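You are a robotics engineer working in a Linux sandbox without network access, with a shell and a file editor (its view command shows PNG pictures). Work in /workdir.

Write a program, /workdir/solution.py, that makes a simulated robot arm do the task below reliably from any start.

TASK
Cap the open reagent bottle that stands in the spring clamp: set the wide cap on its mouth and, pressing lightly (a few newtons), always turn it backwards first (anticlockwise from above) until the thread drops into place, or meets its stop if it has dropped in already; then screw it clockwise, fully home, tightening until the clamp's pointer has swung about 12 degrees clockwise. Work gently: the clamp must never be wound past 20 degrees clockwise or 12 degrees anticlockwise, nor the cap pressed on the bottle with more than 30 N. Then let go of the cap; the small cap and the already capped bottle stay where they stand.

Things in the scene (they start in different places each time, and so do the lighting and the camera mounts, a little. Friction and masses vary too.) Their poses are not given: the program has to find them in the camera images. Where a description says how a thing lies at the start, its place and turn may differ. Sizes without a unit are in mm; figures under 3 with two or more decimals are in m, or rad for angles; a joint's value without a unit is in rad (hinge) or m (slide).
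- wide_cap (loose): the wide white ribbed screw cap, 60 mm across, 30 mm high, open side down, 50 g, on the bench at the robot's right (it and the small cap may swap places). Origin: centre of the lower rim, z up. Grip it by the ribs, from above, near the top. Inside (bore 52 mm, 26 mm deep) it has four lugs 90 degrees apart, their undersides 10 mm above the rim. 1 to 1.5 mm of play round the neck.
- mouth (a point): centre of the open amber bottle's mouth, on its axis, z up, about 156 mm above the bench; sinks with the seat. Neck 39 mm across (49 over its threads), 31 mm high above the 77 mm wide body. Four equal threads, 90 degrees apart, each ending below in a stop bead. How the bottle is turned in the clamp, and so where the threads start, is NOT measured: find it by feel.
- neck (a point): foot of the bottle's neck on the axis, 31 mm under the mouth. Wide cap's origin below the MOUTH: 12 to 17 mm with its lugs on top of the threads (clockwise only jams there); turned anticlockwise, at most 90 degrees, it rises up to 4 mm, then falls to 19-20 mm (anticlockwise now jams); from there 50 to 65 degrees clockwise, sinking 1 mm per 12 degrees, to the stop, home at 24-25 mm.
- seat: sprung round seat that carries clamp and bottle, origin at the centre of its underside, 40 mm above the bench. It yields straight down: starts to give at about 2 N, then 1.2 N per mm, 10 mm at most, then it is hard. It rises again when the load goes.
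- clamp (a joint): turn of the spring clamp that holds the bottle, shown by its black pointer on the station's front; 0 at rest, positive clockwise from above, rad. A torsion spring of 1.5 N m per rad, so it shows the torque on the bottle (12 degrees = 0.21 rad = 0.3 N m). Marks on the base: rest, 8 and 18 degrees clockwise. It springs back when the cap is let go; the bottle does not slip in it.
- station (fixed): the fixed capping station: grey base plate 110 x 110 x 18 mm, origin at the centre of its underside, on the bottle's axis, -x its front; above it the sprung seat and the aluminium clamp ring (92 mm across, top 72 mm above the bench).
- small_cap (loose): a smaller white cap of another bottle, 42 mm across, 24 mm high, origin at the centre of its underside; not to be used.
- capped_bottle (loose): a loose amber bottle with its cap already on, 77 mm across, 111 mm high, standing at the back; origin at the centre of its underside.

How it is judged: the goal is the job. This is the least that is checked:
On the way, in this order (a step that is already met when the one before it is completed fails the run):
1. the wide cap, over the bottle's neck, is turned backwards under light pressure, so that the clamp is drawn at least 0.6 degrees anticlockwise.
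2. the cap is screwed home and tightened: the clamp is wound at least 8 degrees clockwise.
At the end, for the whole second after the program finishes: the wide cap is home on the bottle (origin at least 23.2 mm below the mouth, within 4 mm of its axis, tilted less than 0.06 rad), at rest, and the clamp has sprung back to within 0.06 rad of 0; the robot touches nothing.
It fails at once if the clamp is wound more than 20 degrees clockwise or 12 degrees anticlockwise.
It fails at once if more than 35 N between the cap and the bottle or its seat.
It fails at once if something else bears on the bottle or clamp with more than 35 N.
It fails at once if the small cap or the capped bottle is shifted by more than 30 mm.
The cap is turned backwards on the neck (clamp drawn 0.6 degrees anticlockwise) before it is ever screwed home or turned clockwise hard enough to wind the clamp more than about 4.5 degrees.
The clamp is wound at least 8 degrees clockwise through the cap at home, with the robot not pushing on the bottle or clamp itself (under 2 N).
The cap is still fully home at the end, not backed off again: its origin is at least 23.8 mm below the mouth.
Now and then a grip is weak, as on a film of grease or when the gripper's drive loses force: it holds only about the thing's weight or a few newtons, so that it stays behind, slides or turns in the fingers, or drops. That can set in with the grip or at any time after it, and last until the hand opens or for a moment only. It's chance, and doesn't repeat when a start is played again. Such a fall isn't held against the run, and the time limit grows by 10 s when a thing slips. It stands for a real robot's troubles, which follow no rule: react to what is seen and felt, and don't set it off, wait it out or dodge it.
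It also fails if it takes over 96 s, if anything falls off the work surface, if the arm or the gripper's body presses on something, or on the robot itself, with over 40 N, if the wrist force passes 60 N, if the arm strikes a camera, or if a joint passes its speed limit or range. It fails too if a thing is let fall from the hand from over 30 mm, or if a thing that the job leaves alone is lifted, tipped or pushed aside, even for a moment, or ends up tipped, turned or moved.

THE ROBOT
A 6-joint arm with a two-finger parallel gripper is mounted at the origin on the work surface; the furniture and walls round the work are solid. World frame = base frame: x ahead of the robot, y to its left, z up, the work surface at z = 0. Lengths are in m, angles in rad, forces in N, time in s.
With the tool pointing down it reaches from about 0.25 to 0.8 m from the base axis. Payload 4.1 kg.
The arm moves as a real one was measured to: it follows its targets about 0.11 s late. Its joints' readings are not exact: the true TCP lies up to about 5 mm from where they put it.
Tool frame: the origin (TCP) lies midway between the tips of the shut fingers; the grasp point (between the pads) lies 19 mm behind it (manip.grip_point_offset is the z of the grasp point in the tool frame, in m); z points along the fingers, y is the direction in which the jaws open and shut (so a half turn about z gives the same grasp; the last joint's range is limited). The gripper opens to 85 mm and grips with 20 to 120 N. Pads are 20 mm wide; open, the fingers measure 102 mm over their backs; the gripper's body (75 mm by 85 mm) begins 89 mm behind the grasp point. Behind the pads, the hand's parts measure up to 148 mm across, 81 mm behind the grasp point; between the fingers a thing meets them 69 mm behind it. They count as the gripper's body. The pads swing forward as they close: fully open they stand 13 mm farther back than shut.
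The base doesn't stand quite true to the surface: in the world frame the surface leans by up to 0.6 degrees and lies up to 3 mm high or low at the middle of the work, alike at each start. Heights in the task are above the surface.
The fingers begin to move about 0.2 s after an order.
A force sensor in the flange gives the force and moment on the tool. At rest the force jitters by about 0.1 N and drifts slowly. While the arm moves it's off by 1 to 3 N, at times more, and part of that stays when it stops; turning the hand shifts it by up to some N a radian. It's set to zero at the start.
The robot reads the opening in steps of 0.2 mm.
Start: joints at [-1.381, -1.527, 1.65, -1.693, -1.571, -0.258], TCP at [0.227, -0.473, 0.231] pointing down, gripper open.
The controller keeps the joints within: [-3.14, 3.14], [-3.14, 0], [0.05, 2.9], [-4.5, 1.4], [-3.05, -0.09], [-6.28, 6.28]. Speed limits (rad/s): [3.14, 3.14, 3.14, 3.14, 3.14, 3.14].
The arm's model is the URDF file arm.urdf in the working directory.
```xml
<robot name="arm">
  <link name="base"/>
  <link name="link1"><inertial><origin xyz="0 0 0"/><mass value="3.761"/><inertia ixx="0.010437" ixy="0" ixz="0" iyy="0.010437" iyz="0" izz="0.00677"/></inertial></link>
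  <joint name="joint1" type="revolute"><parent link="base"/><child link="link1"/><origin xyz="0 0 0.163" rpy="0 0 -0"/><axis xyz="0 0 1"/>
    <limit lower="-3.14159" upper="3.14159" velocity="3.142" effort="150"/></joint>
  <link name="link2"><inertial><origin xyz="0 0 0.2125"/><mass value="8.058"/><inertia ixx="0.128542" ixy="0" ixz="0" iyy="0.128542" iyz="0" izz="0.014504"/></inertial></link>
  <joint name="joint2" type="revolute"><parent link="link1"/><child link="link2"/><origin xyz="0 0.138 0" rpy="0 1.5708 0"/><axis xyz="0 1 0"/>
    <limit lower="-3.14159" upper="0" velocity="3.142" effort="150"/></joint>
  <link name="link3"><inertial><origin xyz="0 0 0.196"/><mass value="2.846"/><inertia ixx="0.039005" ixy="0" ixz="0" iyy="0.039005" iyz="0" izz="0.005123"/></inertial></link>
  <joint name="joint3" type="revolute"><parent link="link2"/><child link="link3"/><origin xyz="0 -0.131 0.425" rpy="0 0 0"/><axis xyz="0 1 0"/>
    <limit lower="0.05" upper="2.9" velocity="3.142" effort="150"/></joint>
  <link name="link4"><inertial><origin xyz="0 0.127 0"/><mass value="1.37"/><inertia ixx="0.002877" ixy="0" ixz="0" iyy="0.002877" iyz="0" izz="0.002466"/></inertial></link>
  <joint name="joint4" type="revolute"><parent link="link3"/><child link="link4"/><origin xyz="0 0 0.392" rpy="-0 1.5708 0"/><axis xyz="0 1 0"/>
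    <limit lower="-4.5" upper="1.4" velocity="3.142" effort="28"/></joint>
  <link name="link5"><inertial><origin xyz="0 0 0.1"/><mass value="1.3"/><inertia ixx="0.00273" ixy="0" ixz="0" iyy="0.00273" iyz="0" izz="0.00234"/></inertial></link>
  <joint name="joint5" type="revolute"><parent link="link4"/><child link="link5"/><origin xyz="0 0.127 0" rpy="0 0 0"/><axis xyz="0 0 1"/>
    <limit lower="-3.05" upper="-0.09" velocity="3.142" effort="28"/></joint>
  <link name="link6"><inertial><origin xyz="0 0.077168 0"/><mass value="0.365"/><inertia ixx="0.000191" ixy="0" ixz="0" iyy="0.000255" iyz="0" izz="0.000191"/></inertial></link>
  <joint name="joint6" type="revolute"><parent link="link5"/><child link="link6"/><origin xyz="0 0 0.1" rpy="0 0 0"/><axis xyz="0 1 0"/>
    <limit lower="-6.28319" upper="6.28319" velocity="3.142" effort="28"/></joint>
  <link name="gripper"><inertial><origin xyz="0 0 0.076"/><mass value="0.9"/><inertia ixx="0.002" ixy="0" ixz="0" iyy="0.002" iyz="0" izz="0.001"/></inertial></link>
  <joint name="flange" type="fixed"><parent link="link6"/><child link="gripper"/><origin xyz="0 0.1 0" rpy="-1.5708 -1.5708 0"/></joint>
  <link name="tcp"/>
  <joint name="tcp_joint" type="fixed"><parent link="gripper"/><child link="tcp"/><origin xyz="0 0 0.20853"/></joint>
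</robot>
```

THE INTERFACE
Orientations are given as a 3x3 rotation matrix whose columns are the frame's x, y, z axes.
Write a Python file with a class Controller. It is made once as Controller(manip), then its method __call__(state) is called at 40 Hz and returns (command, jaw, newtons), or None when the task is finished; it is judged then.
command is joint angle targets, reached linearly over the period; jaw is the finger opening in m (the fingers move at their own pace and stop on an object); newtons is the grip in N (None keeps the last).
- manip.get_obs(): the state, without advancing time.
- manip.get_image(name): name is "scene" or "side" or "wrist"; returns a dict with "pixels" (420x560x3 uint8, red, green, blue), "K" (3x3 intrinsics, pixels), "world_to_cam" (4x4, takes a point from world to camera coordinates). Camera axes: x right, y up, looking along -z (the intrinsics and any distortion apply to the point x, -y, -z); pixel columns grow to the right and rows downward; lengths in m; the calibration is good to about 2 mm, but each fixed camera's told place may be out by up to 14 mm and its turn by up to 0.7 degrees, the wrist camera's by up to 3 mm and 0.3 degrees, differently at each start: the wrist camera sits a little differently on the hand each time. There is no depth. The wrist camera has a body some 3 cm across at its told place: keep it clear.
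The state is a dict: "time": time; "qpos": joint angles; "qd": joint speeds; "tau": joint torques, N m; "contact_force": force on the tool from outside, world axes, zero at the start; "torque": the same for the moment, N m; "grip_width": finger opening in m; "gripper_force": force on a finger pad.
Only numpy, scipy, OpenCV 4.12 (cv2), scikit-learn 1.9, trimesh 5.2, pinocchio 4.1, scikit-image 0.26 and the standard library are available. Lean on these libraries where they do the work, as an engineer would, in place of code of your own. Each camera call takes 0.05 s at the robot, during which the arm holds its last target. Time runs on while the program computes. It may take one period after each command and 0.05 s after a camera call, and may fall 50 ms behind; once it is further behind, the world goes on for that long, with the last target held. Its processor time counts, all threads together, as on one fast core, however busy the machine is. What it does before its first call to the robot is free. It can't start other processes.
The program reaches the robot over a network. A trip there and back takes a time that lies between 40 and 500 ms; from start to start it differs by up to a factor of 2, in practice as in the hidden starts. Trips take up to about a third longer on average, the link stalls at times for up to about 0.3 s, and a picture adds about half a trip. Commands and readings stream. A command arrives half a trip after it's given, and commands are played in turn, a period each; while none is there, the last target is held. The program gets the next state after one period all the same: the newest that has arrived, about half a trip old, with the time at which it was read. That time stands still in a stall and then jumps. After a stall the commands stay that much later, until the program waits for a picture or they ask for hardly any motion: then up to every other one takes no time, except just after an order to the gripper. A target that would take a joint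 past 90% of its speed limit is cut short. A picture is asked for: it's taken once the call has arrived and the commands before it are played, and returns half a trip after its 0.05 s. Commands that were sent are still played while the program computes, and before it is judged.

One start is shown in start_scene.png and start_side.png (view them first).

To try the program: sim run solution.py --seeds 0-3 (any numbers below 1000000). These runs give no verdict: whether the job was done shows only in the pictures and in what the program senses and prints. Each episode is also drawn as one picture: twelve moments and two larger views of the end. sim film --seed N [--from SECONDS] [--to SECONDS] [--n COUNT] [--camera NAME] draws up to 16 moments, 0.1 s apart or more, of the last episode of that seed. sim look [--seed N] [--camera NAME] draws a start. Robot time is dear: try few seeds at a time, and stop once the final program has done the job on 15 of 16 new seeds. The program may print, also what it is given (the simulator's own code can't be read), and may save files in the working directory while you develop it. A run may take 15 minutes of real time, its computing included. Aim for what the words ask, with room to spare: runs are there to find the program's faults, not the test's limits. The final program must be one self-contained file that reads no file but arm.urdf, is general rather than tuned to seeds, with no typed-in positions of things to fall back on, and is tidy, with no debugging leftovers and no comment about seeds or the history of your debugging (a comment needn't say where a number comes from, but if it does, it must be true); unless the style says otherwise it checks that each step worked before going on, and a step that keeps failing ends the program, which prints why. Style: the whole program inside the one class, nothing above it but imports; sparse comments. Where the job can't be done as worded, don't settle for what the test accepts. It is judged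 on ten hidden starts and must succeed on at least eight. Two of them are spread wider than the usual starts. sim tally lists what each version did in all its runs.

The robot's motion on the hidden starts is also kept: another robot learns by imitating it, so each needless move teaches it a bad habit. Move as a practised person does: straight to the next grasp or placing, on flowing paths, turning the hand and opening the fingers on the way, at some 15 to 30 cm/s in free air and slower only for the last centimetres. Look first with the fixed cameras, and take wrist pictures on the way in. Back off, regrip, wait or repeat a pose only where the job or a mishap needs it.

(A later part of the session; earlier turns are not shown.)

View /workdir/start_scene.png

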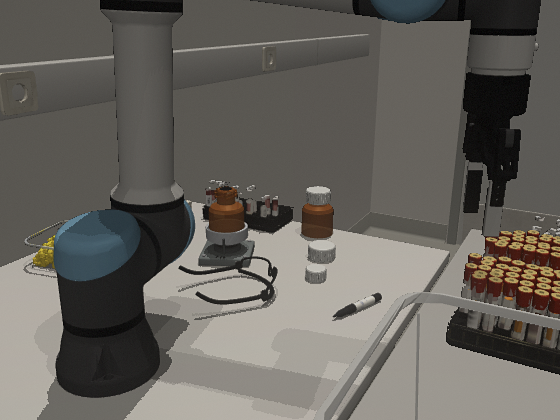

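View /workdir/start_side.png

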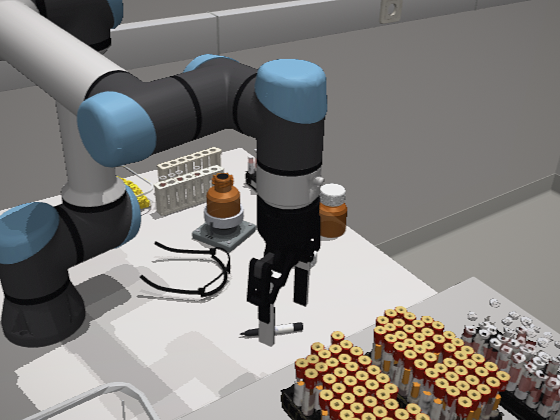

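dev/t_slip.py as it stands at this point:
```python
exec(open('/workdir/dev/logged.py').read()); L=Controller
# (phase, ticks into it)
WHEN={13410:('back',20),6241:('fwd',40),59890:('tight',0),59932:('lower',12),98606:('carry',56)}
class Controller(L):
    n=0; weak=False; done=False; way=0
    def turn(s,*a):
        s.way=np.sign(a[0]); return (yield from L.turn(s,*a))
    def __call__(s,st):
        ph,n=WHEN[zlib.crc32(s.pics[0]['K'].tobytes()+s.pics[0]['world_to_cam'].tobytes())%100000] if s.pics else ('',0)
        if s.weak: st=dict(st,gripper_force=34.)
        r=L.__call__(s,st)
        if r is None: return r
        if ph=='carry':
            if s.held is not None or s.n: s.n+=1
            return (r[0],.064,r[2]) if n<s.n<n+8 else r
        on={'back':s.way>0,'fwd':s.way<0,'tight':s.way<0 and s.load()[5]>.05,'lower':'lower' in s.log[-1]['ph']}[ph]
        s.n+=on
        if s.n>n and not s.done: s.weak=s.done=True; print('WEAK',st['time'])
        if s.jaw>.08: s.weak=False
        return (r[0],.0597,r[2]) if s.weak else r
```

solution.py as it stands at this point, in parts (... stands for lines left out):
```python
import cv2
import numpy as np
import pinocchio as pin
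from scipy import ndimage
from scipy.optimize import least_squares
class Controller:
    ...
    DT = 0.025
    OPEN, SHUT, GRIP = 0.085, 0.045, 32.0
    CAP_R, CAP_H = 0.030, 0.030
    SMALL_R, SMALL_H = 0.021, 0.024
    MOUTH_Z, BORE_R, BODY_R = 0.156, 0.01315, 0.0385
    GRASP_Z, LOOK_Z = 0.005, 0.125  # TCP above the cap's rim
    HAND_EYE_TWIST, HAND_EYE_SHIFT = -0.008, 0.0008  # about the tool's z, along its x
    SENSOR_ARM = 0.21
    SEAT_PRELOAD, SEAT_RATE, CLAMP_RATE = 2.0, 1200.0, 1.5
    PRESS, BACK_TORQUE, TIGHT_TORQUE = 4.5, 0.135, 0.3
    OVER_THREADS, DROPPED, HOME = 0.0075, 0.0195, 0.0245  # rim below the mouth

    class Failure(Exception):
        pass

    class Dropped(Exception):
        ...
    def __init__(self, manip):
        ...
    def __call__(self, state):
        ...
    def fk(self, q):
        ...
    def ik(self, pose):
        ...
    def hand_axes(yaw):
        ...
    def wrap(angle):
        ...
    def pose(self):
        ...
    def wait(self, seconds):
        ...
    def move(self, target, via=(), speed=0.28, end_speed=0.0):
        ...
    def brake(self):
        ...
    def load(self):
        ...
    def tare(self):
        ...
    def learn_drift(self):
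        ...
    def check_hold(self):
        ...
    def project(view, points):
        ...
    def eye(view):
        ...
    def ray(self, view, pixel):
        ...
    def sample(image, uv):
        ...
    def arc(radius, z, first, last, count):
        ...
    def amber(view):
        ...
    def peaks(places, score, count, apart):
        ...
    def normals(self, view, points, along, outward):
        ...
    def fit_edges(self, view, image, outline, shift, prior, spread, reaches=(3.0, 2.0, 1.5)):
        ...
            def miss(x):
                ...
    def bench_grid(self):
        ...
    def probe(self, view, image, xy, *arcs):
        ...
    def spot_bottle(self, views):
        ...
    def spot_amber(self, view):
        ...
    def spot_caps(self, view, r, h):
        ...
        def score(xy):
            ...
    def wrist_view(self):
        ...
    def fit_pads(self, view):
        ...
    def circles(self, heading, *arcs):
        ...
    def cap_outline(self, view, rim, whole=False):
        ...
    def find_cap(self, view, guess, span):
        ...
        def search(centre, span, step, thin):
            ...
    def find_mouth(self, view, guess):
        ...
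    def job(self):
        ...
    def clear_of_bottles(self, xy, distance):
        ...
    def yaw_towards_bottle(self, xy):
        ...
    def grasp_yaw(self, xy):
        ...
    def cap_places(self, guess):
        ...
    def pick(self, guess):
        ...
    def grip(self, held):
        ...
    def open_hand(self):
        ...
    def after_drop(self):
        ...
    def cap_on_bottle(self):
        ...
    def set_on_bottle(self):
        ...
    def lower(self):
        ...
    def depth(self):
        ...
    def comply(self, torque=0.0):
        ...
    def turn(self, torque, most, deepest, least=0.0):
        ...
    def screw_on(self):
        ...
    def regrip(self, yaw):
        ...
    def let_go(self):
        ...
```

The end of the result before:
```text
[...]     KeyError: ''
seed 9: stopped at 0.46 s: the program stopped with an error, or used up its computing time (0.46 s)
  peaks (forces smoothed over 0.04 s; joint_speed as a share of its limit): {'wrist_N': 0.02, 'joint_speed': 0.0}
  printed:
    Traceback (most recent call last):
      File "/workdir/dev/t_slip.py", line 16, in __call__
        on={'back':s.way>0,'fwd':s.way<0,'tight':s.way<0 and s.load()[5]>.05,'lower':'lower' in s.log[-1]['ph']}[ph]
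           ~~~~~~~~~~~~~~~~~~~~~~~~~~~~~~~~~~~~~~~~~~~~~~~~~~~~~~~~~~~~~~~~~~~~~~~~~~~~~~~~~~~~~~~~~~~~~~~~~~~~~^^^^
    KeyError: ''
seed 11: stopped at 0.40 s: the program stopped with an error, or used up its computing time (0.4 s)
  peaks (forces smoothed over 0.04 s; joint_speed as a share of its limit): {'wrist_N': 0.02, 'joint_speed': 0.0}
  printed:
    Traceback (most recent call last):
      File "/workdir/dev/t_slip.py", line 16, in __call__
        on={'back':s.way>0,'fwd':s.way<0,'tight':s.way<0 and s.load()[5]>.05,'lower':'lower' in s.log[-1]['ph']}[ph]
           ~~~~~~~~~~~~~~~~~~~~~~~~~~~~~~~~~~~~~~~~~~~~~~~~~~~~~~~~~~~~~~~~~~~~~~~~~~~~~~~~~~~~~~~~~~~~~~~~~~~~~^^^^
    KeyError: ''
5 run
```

```bash
cd /workdir; sed -i "s/else ('',0)/else ('back',99)/" dev/t_slip.py; sim run dev/t_slip.py --seeds 6-9,11 | grep -v drawn
```

```text
seed 6: ran (16.45 s, 0.26 s of it while the program computed)
  peaks (forces smoothed over 0.04 s; joint_speed as a share of its limit): {'wrist_N': 11.45, 'joint_speed': 0.44}
  printed:
     cap t=2.8 score 0.64 [ 516.1 -252.9   -5.1] tool [-16.7 -26.9 131.2] mouth [463.4  46.3 156.2]
     cap t=6.2 score 0.73 [478.  -38.7 194.9] tool [ 0.7 -0.5  3.3] mouth [463.4  46.3 156.2]
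    WEAK 9.2083
     turn t=10.9 +0.14 stop 38 deg depth 15.7->20.9 axis [0. 0.]
     turn t=13.7 -0.30 stop 87 deg depth 20.9->26.3 axis [0. 0.]
     peak twist 0.359
     cap t=14.6 score 0.77 [444.8  25.  130.6] tool [ 1.5 -0.3 53.8] mouth [444.3  24.3 151.3]
    id 13410
seed 7: ran (22.36 s, 0.3 s of it while the program computed)
  peaks (forces smoothed over 0.04 s; joint_speed as a share of its limit): {'wrist_N': 11.46, 'joint_speed': 0.36}
  printed:
     cap t=3.1 score 0.68 [ 609.3 -122.4    2.4] tool [  3.3  26.1 123.9] mouth [485.2 116.1 156.1]
    The cap slipped out of the fingers
     cap t=5.8 score 0.65 [ 609.2 -123.    -1.2] tool [ -2.6   0.5 122.5] mouth [485.2 116.1 156.1]
     cap t=8.8 score 0.76 [525.7  38.2 191.3] tool [-0.4  0.   6.9] mouth [485.2 116.1 156.1]
     turn t=16.4 +0.14 stop 64 deg depth 18.3->20.6 axis [0. 0.]
    WEAK 17.375
     turn t=19.6 -0.30 stop 88 deg depth 20.6->26.8 axis [0. 0.]
     peak twist 0.354
     cap t=20.7 score 0.71 [496.6 114.8 127. ] tool [-0.3 -0.1 60. ] mouth [496.3 114.7 150. ]
    id 6241
seed 8: ran (18.31 s, 0.24 s of it while the program computed)
  peaks (forces smoothed over 0.04 s; joint_speed as a share of its limit): {'wrist_N': 9.17, 'joint_speed': 0.44}
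  printed:
     cap t=2.7 score 0.72 [ 491.2 -251.7   -4.5] tool [  1.7 -18.5 130.7] mouth [455.7 177.9 156. ]
     cap t=6.6 score 0.79 [462.9  92.5 195.4] tool [0.5 0.2 2.5] mouth [455.7 177.9 156. ]
     turn t=12.0 +0.14 stop 41 deg depth 17.3->21.8 axis [-0.2  0.1]
    WEAK 15.0167
     turn t=15.4 -0.30 stop 87 deg depth 21.8->27.5 axis [-0.3  0. ]
     peak twist 0.316
     cap t=16.6 score 0.79 [458.8 201.7 126.4] tool [-0.1 -0.2 56.6] mouth [459.3 201.8 150.4]
    id 59890
seed 9: ran (19.42 s, 0.29 s of it while the program computed)
  peaks (forces smoothed over 0.04 s; joint_speed as a share of its limit): {'wrist_N': 9.86, 'joint_speed': 0.46}
  printed:
     cap t=3.3 score 0.67 [ 642.4 -217.2   -3.3] tool [  2.5 -18.3 129.4] mouth [441.3 -53.7 156.2]
     cap t=6.4 score 0.76 [ 509.9 -109.3  192.9] tool [-0.8  0.1  5.5] mouth [441.3 -53.7 156.2]
    WEAK 7.6917
     turn t=13.8 +0.14 stop 92 deg depth 14.5->20.6 axis [0. 0.]
     turn t=16.7 -0.30 stop 88 deg depth 20.6->26.2 axis [0. 0.]
     peak twist 0.349
     cap t=17.8 score 0.74 [432.2 -68.  127.2] tool [-0.5 -0.4 58.3] mouth [432.4 -67.7 153. ]
    id 59932
seed 11: ran (9.31 s, 0.49 s of it while the program computed)
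  peaks (forces smoothed over 0.04 s; joint_speed as a share of its limit): {'wrist_N': 10.29, 'joint_speed': 0.46}
  printed:
     cap t=2.9 score 0.82 [ 568.  -292.    -3.6] tool [  1.6  30.2 129.5] mouth [446.3  80.8 155.5]
     cap t=6.6 score 0.18 [474.6  -7.4 199.5] tool [-6.2 -0.5 -1.9] mouth [446.3  80.8 155.5]
    The cap slipped out of the fingers
    Stopped: the wide cap is not to be found standing clear on the bench
    id 98606
5 run
```

```bash
cd /workdir; python dev/plot.py 6241 59890 59932; sed -i "s/\.0597/.0615/" dev/t_slip.py; sed -i 's/4.5, 0.135, 0.3$/4.5, 0.135, 0.285/' solution.py; cp pics/plot.png pics/plot0.png; sim run dev/t_slip.py --seeds 6-9 | grep -v drawn
```

View /workdir/pics/plot0.png

```text
seed 6: ran (23.81 s, 0.25 s of it while the program computed)
  peaks (forces smoothed over 0.04 s; joint_speed as a share of its limit): {'wrist_N': 11.43, 'joint_speed': 0.57}
  printed:
     cap t=2.8 score 0.64 [ 516.1 -252.9   -5.1] tool [-16.7 -26.9 131.2] mouth [463.4  46.3 156.2]
     cap t=6.2 score 0.73 [478.  -38.7 194.9] tool [ 0.7 -0.5  3.3] mouth [463.4  46.3 156.2]
    WEAK 9.2083
     turn t=10.4 +0.14 slip 28 deg depth 15.7->25.5 axis [0. 0.]
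    The cap slipped in the fingers
     peak twist 0.022
     cap t=11.2 score 0.69 [444.1  25.2 137. ] tool [ 1.1 -0.  -1.6] mouth [444.3  24.3 151.2]
     turn t=17.3 +0.14 stop 74 deg depth 14.3->16.1 axis [0. 0.]
     turn t=21.0 -0.28 stop 88 deg depth 16.1->21.4 axis [0. 0.]
     peak twist 0.338
     cap t=22.1 score 0.69 [444.3  25.4 132. ] tool [ 1.2 -0.4 57. ] mouth [444.3  24.3 151.2]
    id 13410
seed 7: ran (20.32 s, 0.22 s of it while the program computed)
  peaks (forces smoothed over 0.04 s; joint_speed as a share of its limit): {'wrist_N': 11.6, 'joint_speed': 0.36}
  printed:
     cap t=3.1 score 0.68 [ 609.  -122.4    2.6] tool [  3.4  25.8 123.7] mouth [485.2 116.1 156.1]
     cap t=6.2 score 0.71 [526.1  37.3 187.9] tool [-1.3 -0.1 10.4] mouth [485.2 116.1 156.1]
     turn t=12.6 +0.14 stop 78 deg depth 13.6->20.6 axis [-0.  0.]
    WEAK 13.55
     turn t=15.2 -0.28 slip 58 deg depth 20.6->30.7 axis [-0.  0.]
    The cap slipped in the fingers
     peak twist 0.012
     cap t=16.0 score 0.81 [496.  115.4 127.9] tool [0.4 0.1 6. ] mouth [496.3 114.7 150. ]
     turn t=17.9 -0.28 stop 14 deg depth 22.1->22.2 axis [0. 0.]
     peak twist 0.347
     cap t=18.9 score 0.74 [496.7 115.1 127.5] tool [ 0.4  0.1 62. ] mouth [496.3 114.7 150. ]
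    id 6241
seed 8: ran (18.48 s, 0.3 s of it while the program computed)
  peaks (forces smoothed over 0.04 s; joint_speed as a share of its limit): {'wrist_N': 9.17, 'joint_speed': 0.44}
  printed:
     cap t=2.7 score 0.72 [ 491.2 -251.7   -4.5] tool [  1.7 -18.5 130.7] mouth [455.7 177.9 156. ]
     cap t=6.7 score 0.79 [462.9  92.4 195.4] tool [0.4 0.2 2.6] mouth [455.7 177.9 156. ]
     turn t=12.1 +0.14 stop 42 deg depth 17.6->22.0 axis [-0.2  0. ]
    WEAK 15.225
     turn t=15.6 -0.28 stop 86 deg depth 22.0->27.2 axis [-0.3  0. ]
     peak twist 0.306
     cap t=16.8 score 0.78 [458.9 201.7 126.4] tool [-0.1 -0.2 57. ] mouth [459.3 201.9 150.2]
    id 59890
seed 9: ran (22.2 s, 0.2 s of it while the program computed)
  peaks (forces smoothed over 0.04 s; joint_speed as a share of its limit): {'wrist_N': 9.86, 'joint_speed': 0.46}
  printed:
     cap t=3.3 score 0.67 [ 642.4 -217.2   -3.1] tool [  2.6 -18.3 129.2] mouth [441.3 -53.7 156.2]
     cap t=6.3 score 0.77 [ 510.  -109.3  192.6] tool [-0.8  0.1  5.7] mouth [441.3 -53.7 156.2]
    WEAK 7.55
     turn t=10.4 +0.14 slip 5 deg depth 24.8->30.8 axis [0. 0.]
    The cap slipped in the fingers
     peak twist 0.007
     cap t=11.0 score 0.69 [432.5 -68.2 127.2] tool [-0.5 -0.3  7.8] mouth [432.4 -67.7 152.9]
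     turn t=16.8 +0.14 stop 74 deg depth 25.6->19.8 axis [-0. -0.]
     turn t=19.6 -0.28 stop 87 deg depth 19.8->25.4 axis [-0. -0.]
     peak twist 0.341
     cap t=20.6 score 0.71 [432.4 -68.1 126.8] tool [-0.  -0.3 60.1] mouth [432.4 -67.7 152.9]
    id 59932
4 run
```

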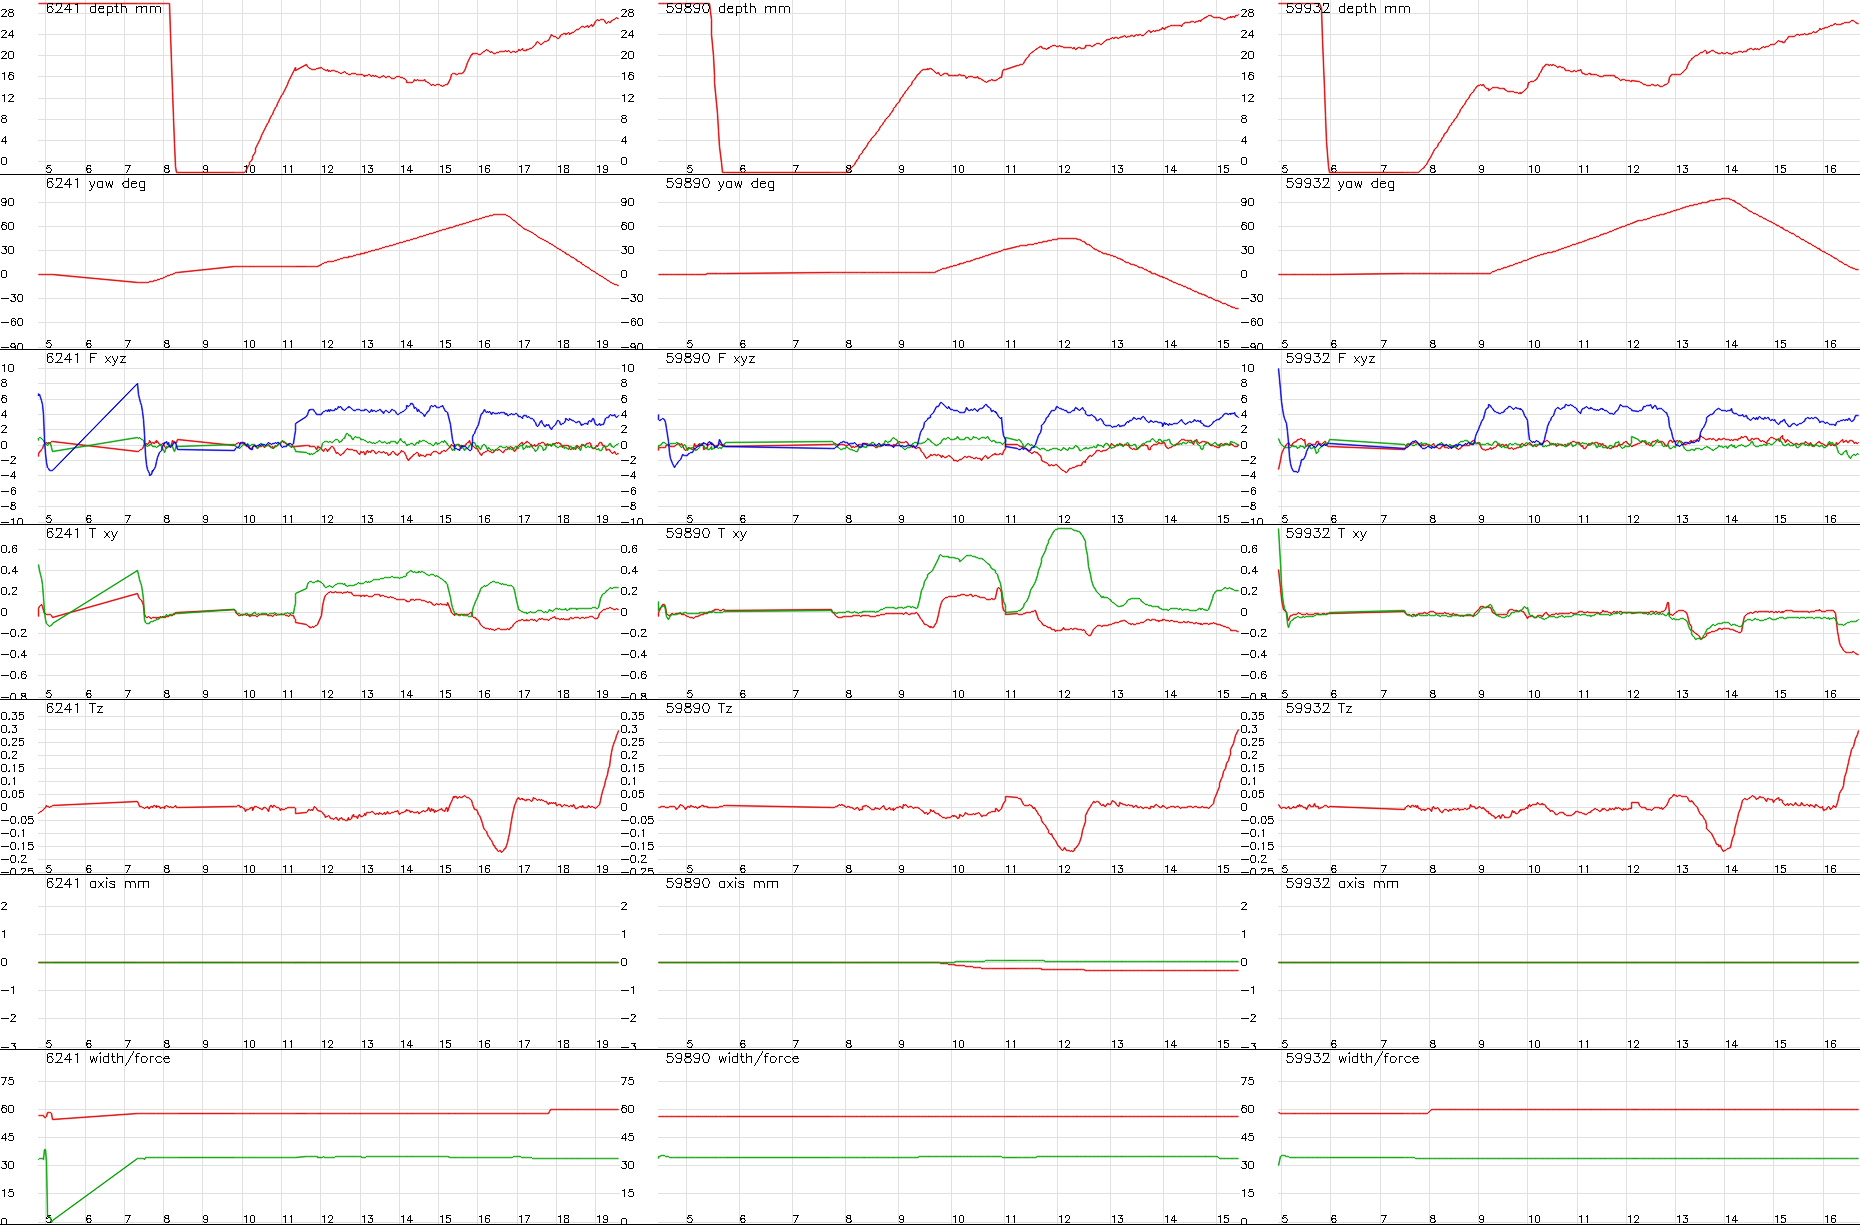

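```bash
cd /workdir; sed -i 's/4.5, 0.135, 0.285$/4.5, 0.125, 0.28/' solution.py; sim run dev/logged.py --seeds 100-109 | grep -v -e drawn -e printed
```

```text
seed 100: ran (15.8 s, 0.23 s of it while the program computed)
  peaks (forces smoothed over 0.04 s; joint_speed as a share of its limit): {'wrist_N': 9.91, 'joint_speed': 0.38}
     cap t=3.1 score 0.68 [ 584.2 -208.6   -3.4] tool [  6.9 -21.9 129.3] mouth [565. -20. 156.]
     cap t=6.1 score 0.76 [ 574.1 -108.4  189.9] tool [-0.1 -0.1  8. ] mouth [565. -20. 156.]
     turn t=10.7 +0.12 stop 33 deg depth 10.1->15.5 axis [-0.1 -0.1]
     turn t=13.2 -0.28 stop 85 deg depth 15.5->20.2 axis [-0.1 -0.1]
     peak twist 0.337
     cap t=14.2 score 0.75 [534.5 -23.6 129.6] tool [-0.7  0.6 62.9] mouth [534.4 -22.5 151.7]
    id 17244
seed 101: ran (18.05 s, 0.24 s of it while the program computed)
  peaks (forces smoothed over 0.04 s; joint_speed as a share of its limit): {'wrist_N': 10.49, 'joint_speed': 0.4}
     cap t=3.0 score 0.76 [ 546.6 -176.7   -4.3] tool [-12.2  16.2 130.3] mouth [465.9  39.6 155.9]
     cap t=6.1 score 0.77 [497.2 -44.2 191.9] tool [-0.2 -0.1  6. ] mouth [465.9  39.6 155.9]
     turn t=11.8 +0.12 stop 29 deg depth 15.1->19.4 axis [0. 0.]
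     turn t=15.2 -0.28 stop 86 deg depth 19.4->25.1 axis [0. 0.]
     peak twist 0.361
     cap t=16.4 score 0.77 [485.7  36.8 126.2] tool [-0.2 -0.1 59.7] mouth [485.5  36.8 149.4]
    id 56106
seed 102: ran (16.12 s, 0.21 s of it while the program computed)
  peaks (forces smoothed over 0.04 s; joint_speed as a share of its limit): {'wrist_N': 10.21, 'joint_speed': 0.41}
     cap t=3.0 score 0.76 [ 641.2 -247.5    1. ] tool [ -3.6   8.8 124.8] mouth [466.6 184.6 155.8]
     cap t=6.7 score 0.70 [499.3 103.7 189.8] tool [-0.7  0.   8. ] mouth [466.6 184.6 155.8]
     turn t=10.5 +0.12 stop 7 deg depth 21.6->21.1 axis [0. 0.]
     turn t=13.3 -0.28 stop 85 deg depth 21.1->26.4 axis [0. 0.]
     peak twist 0.336
     cap t=14.5 score 0.87 [476.9 191.5 128.3] tool [-0.3  0.2 61.7] mouth [476.1 191.3 151.1]
    id 91484
seed 103: ran (14.99 s, 0.38 s of it while the program computed)
  peaks (forces smoothed over 0.04 s; joint_speed as a share of its limit): {'wrist_N': 11.36, 'joint_speed': 0.44}
     cap t=2.9 score 0.72 [ 547.6 -234.5   -2.5] tool [  9.5  17.8 128.5] mouth [480. -30. 156.]
     cap t=6.0 score 0.73 [ 508.  -114.2  193.7] tool [ 0.6 -0.   4.3] mouth [480. -30. 156.]
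     turn t=10.1 +0.12 stop 20 deg depth 13.7->19.7 axis [-0.  0.]
     turn t=12.5 -0.28 stop 84 deg depth 19.7->25.4 axis [-0.  0.]
     peak twist 0.315
     cap t=13.5 score 0.71 [503.9 -12.2 130.5] tool [ 0.8 -0.5 56.9] mouth [503.8 -12.6 153.1]
    id 87382
seed 104: ran (17.93 s, 0.35 s of it while the program computed)
  peaks (forces smoothed over 0.04 s; joint_speed as a share of its limit): {'wrist_N': 11.25, 'joint_speed': 0.4}
     cap t=3.0 score 0.57 [ 526.  -151.9  -25.7] tool [ -6.5  20.4 151.7] mouth [409.6 146.3 155.9]
     cap t=6.2 score 0.64 [438.2  72.5 190. ] tool [ 7.8 -0.2  7.9] mouth [409.6 146.3 155.9]
     turn t=12.9 +0.12 stop 65 deg depth 17.5->20.5 axis [0. 0.]
     turn t=15.4 -0.28 stop 87 deg depth 20.5->26.6 axis [ 0. -0.]
     peak twist 0.340
     cap t=16.4 score 0.74 [424.5 158.6 128.3] tool [ 8.2 -0.8 55.4] mouth [425.1 158.2 151.9]
    id 80736
seed 105: ran (17.86 s, 0.23 s of it while the program computed)
  peaks (forces smoothed over 0.04 s; joint_speed as a share of its limit): {'wrist_N': 12.54, 'joint_speed': 0.26}
     cap t=2.9 score 0.72 [ 410.1 -106.9   -7.3] tool [-12.6  -2.7 133.9] mouth [521.5  64.9 156.1]
     cap t=5.9 score 0.73 [474.3  -8.  194.4] tool [1.  0.1 3.5] mouth [521.5  64.9 156.1]
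     turn t=11.0 +0.12 stop 38 deg depth 14.9->19.9 axis [0. 0.]
     turn t=14.9 -0.28 stop 85 deg depth 19.9->24.6 axis [0. 0.]
     peak twist 0.356
     cap t=16.1 score 0.70 [507.7  48.3 130. ] tool [ 1.6  0.1 55.4] mouth [506.7  48.4 150.4]
    id 4794
seed 106: ran (20.67 s, 0.33 s of it while the program computed)
  peaks (forces smoothed over 0.04 s; joint_speed as a share of its limit): {'wrist_N': 11.66, 'joint_speed': 0.3}
     cap t=3.4 score 0.79 [ 581.9 -110.7   -3. ] tool [ -9.5 -12.6 128.3] mouth [484.6 122.7 156.2]
     cap t=6.8 score 0.69 [518.9  40.5 191.8] tool [-0.2 -0.1  6.4] mouth [484.6 122.7 156.2]
     turn t=14.4 +0.12 stop 63 deg depth 17.5->19.7 axis [0. 0.]
     turn t=17.7 -0.28 stop 86 deg depth 19.7->25.8 axis [0. 0.]
     peak twist 0.331
     cap t=18.9 score 0.78 [485.6 120.  128.4] tool [ 0.2 -1.1 58. ] mouth [486.4 119.6 152.5]
    id 76960
seed 107: ran (16.69 s, 0.33 s of it while the program computed)
  peaks (forces smoothed over 0.04 s; joint_speed as a share of its limit): {'wrist_N': 14.49, 'joint_speed': 0.38}
     cap t=2.9 score 0.72 [ 470.4 -107.1   -1.6] tool [ 16.5  17.  127.8] mouth [433.2 106.6 156.2]
     cap t=5.9 score 0.72 [448.3  19.2 190.9] tool [-0.9 -0.2  7.2] mouth [433.2 106.6 156.2]
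     turn t=11.8 +0.12 stop 55 deg depth 16.7->19.4 axis [0. 0.]
     turn t=14.2 -0.28 stop 86 deg depth 19.4->25.8 axis [0. 0.]
     peak twist 0.318
     cap t=15.2 score 0.78 [455.3 128.3 130.2] tool [ 0.3  0.1 57.5] mouth [454.4 127.3 150.7]
    id 27857
seed 108: ran (19.91 s, 0.23 s of it while the program computed)
  peaks (forces smoothed over 0.04 s; joint_speed as a share of its limit): {'wrist_N': 13.24, 'joint_speed': 0.34}
     cap t=2.8 score 0.84 [ 493.  -139.1   -3.7] tool [ 17.1  22.1 130. ] mouth [486.2  58.9 155.3]
     cap t=5.8 score 0.73 [489.3 -28.5 193.8] tool [0.4 0.  3.4] mouth [486.2  58.9 155.3]
     turn t=14.1 +0.12 stop 90 deg depth 13.2->19.7 axis [-0.5  0.2]
     turn t=17.2 -0.28 stop 87 deg depth 19.7->25.6 axis [-0.5  0.1]
     peak twist 0.336
     cap t=18.3 score 0.77 [469.5  49.6 127.7] tool [ 0.3 -0.4 58.2] mouth [470.2  49.6 153.2]
    id 54305
seed 109: ran (22.95 s, 0.16 s of it while the program computed)
  peaks (forces smoothed over 0.04 s; joint_speed as a share of its limit): {'wrist_N': 10.87, 'joint_speed': 0.31}
     cap t=3.4 score 0.77 [590.2 -86.6  -4.6] tool [ -8.5   7.2 130.3] mouth [489.7  91.9 155.8]
     cap t=6.4 score 0.78 [533.6  14.4 194.5] tool [0.2 0.1 3.2] mouth [489.7  91.9 155.8]
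     turn t=16.5 +0.12 stop 93 deg depth 13.5->20.4 axis [-0.6 -0.1]
     turn t=20.1 -0.28 stop 86 deg depth 20.4->25.6 axis [-0.7 -0.2]
     peak twist 0.324
     cap t=21.2 score 0.81 [488.4  85.2 130.1] tool [ 1.2 -0.2 54.8] mouth [489.4  84.7 151.5]
    id 12924
10 run
```

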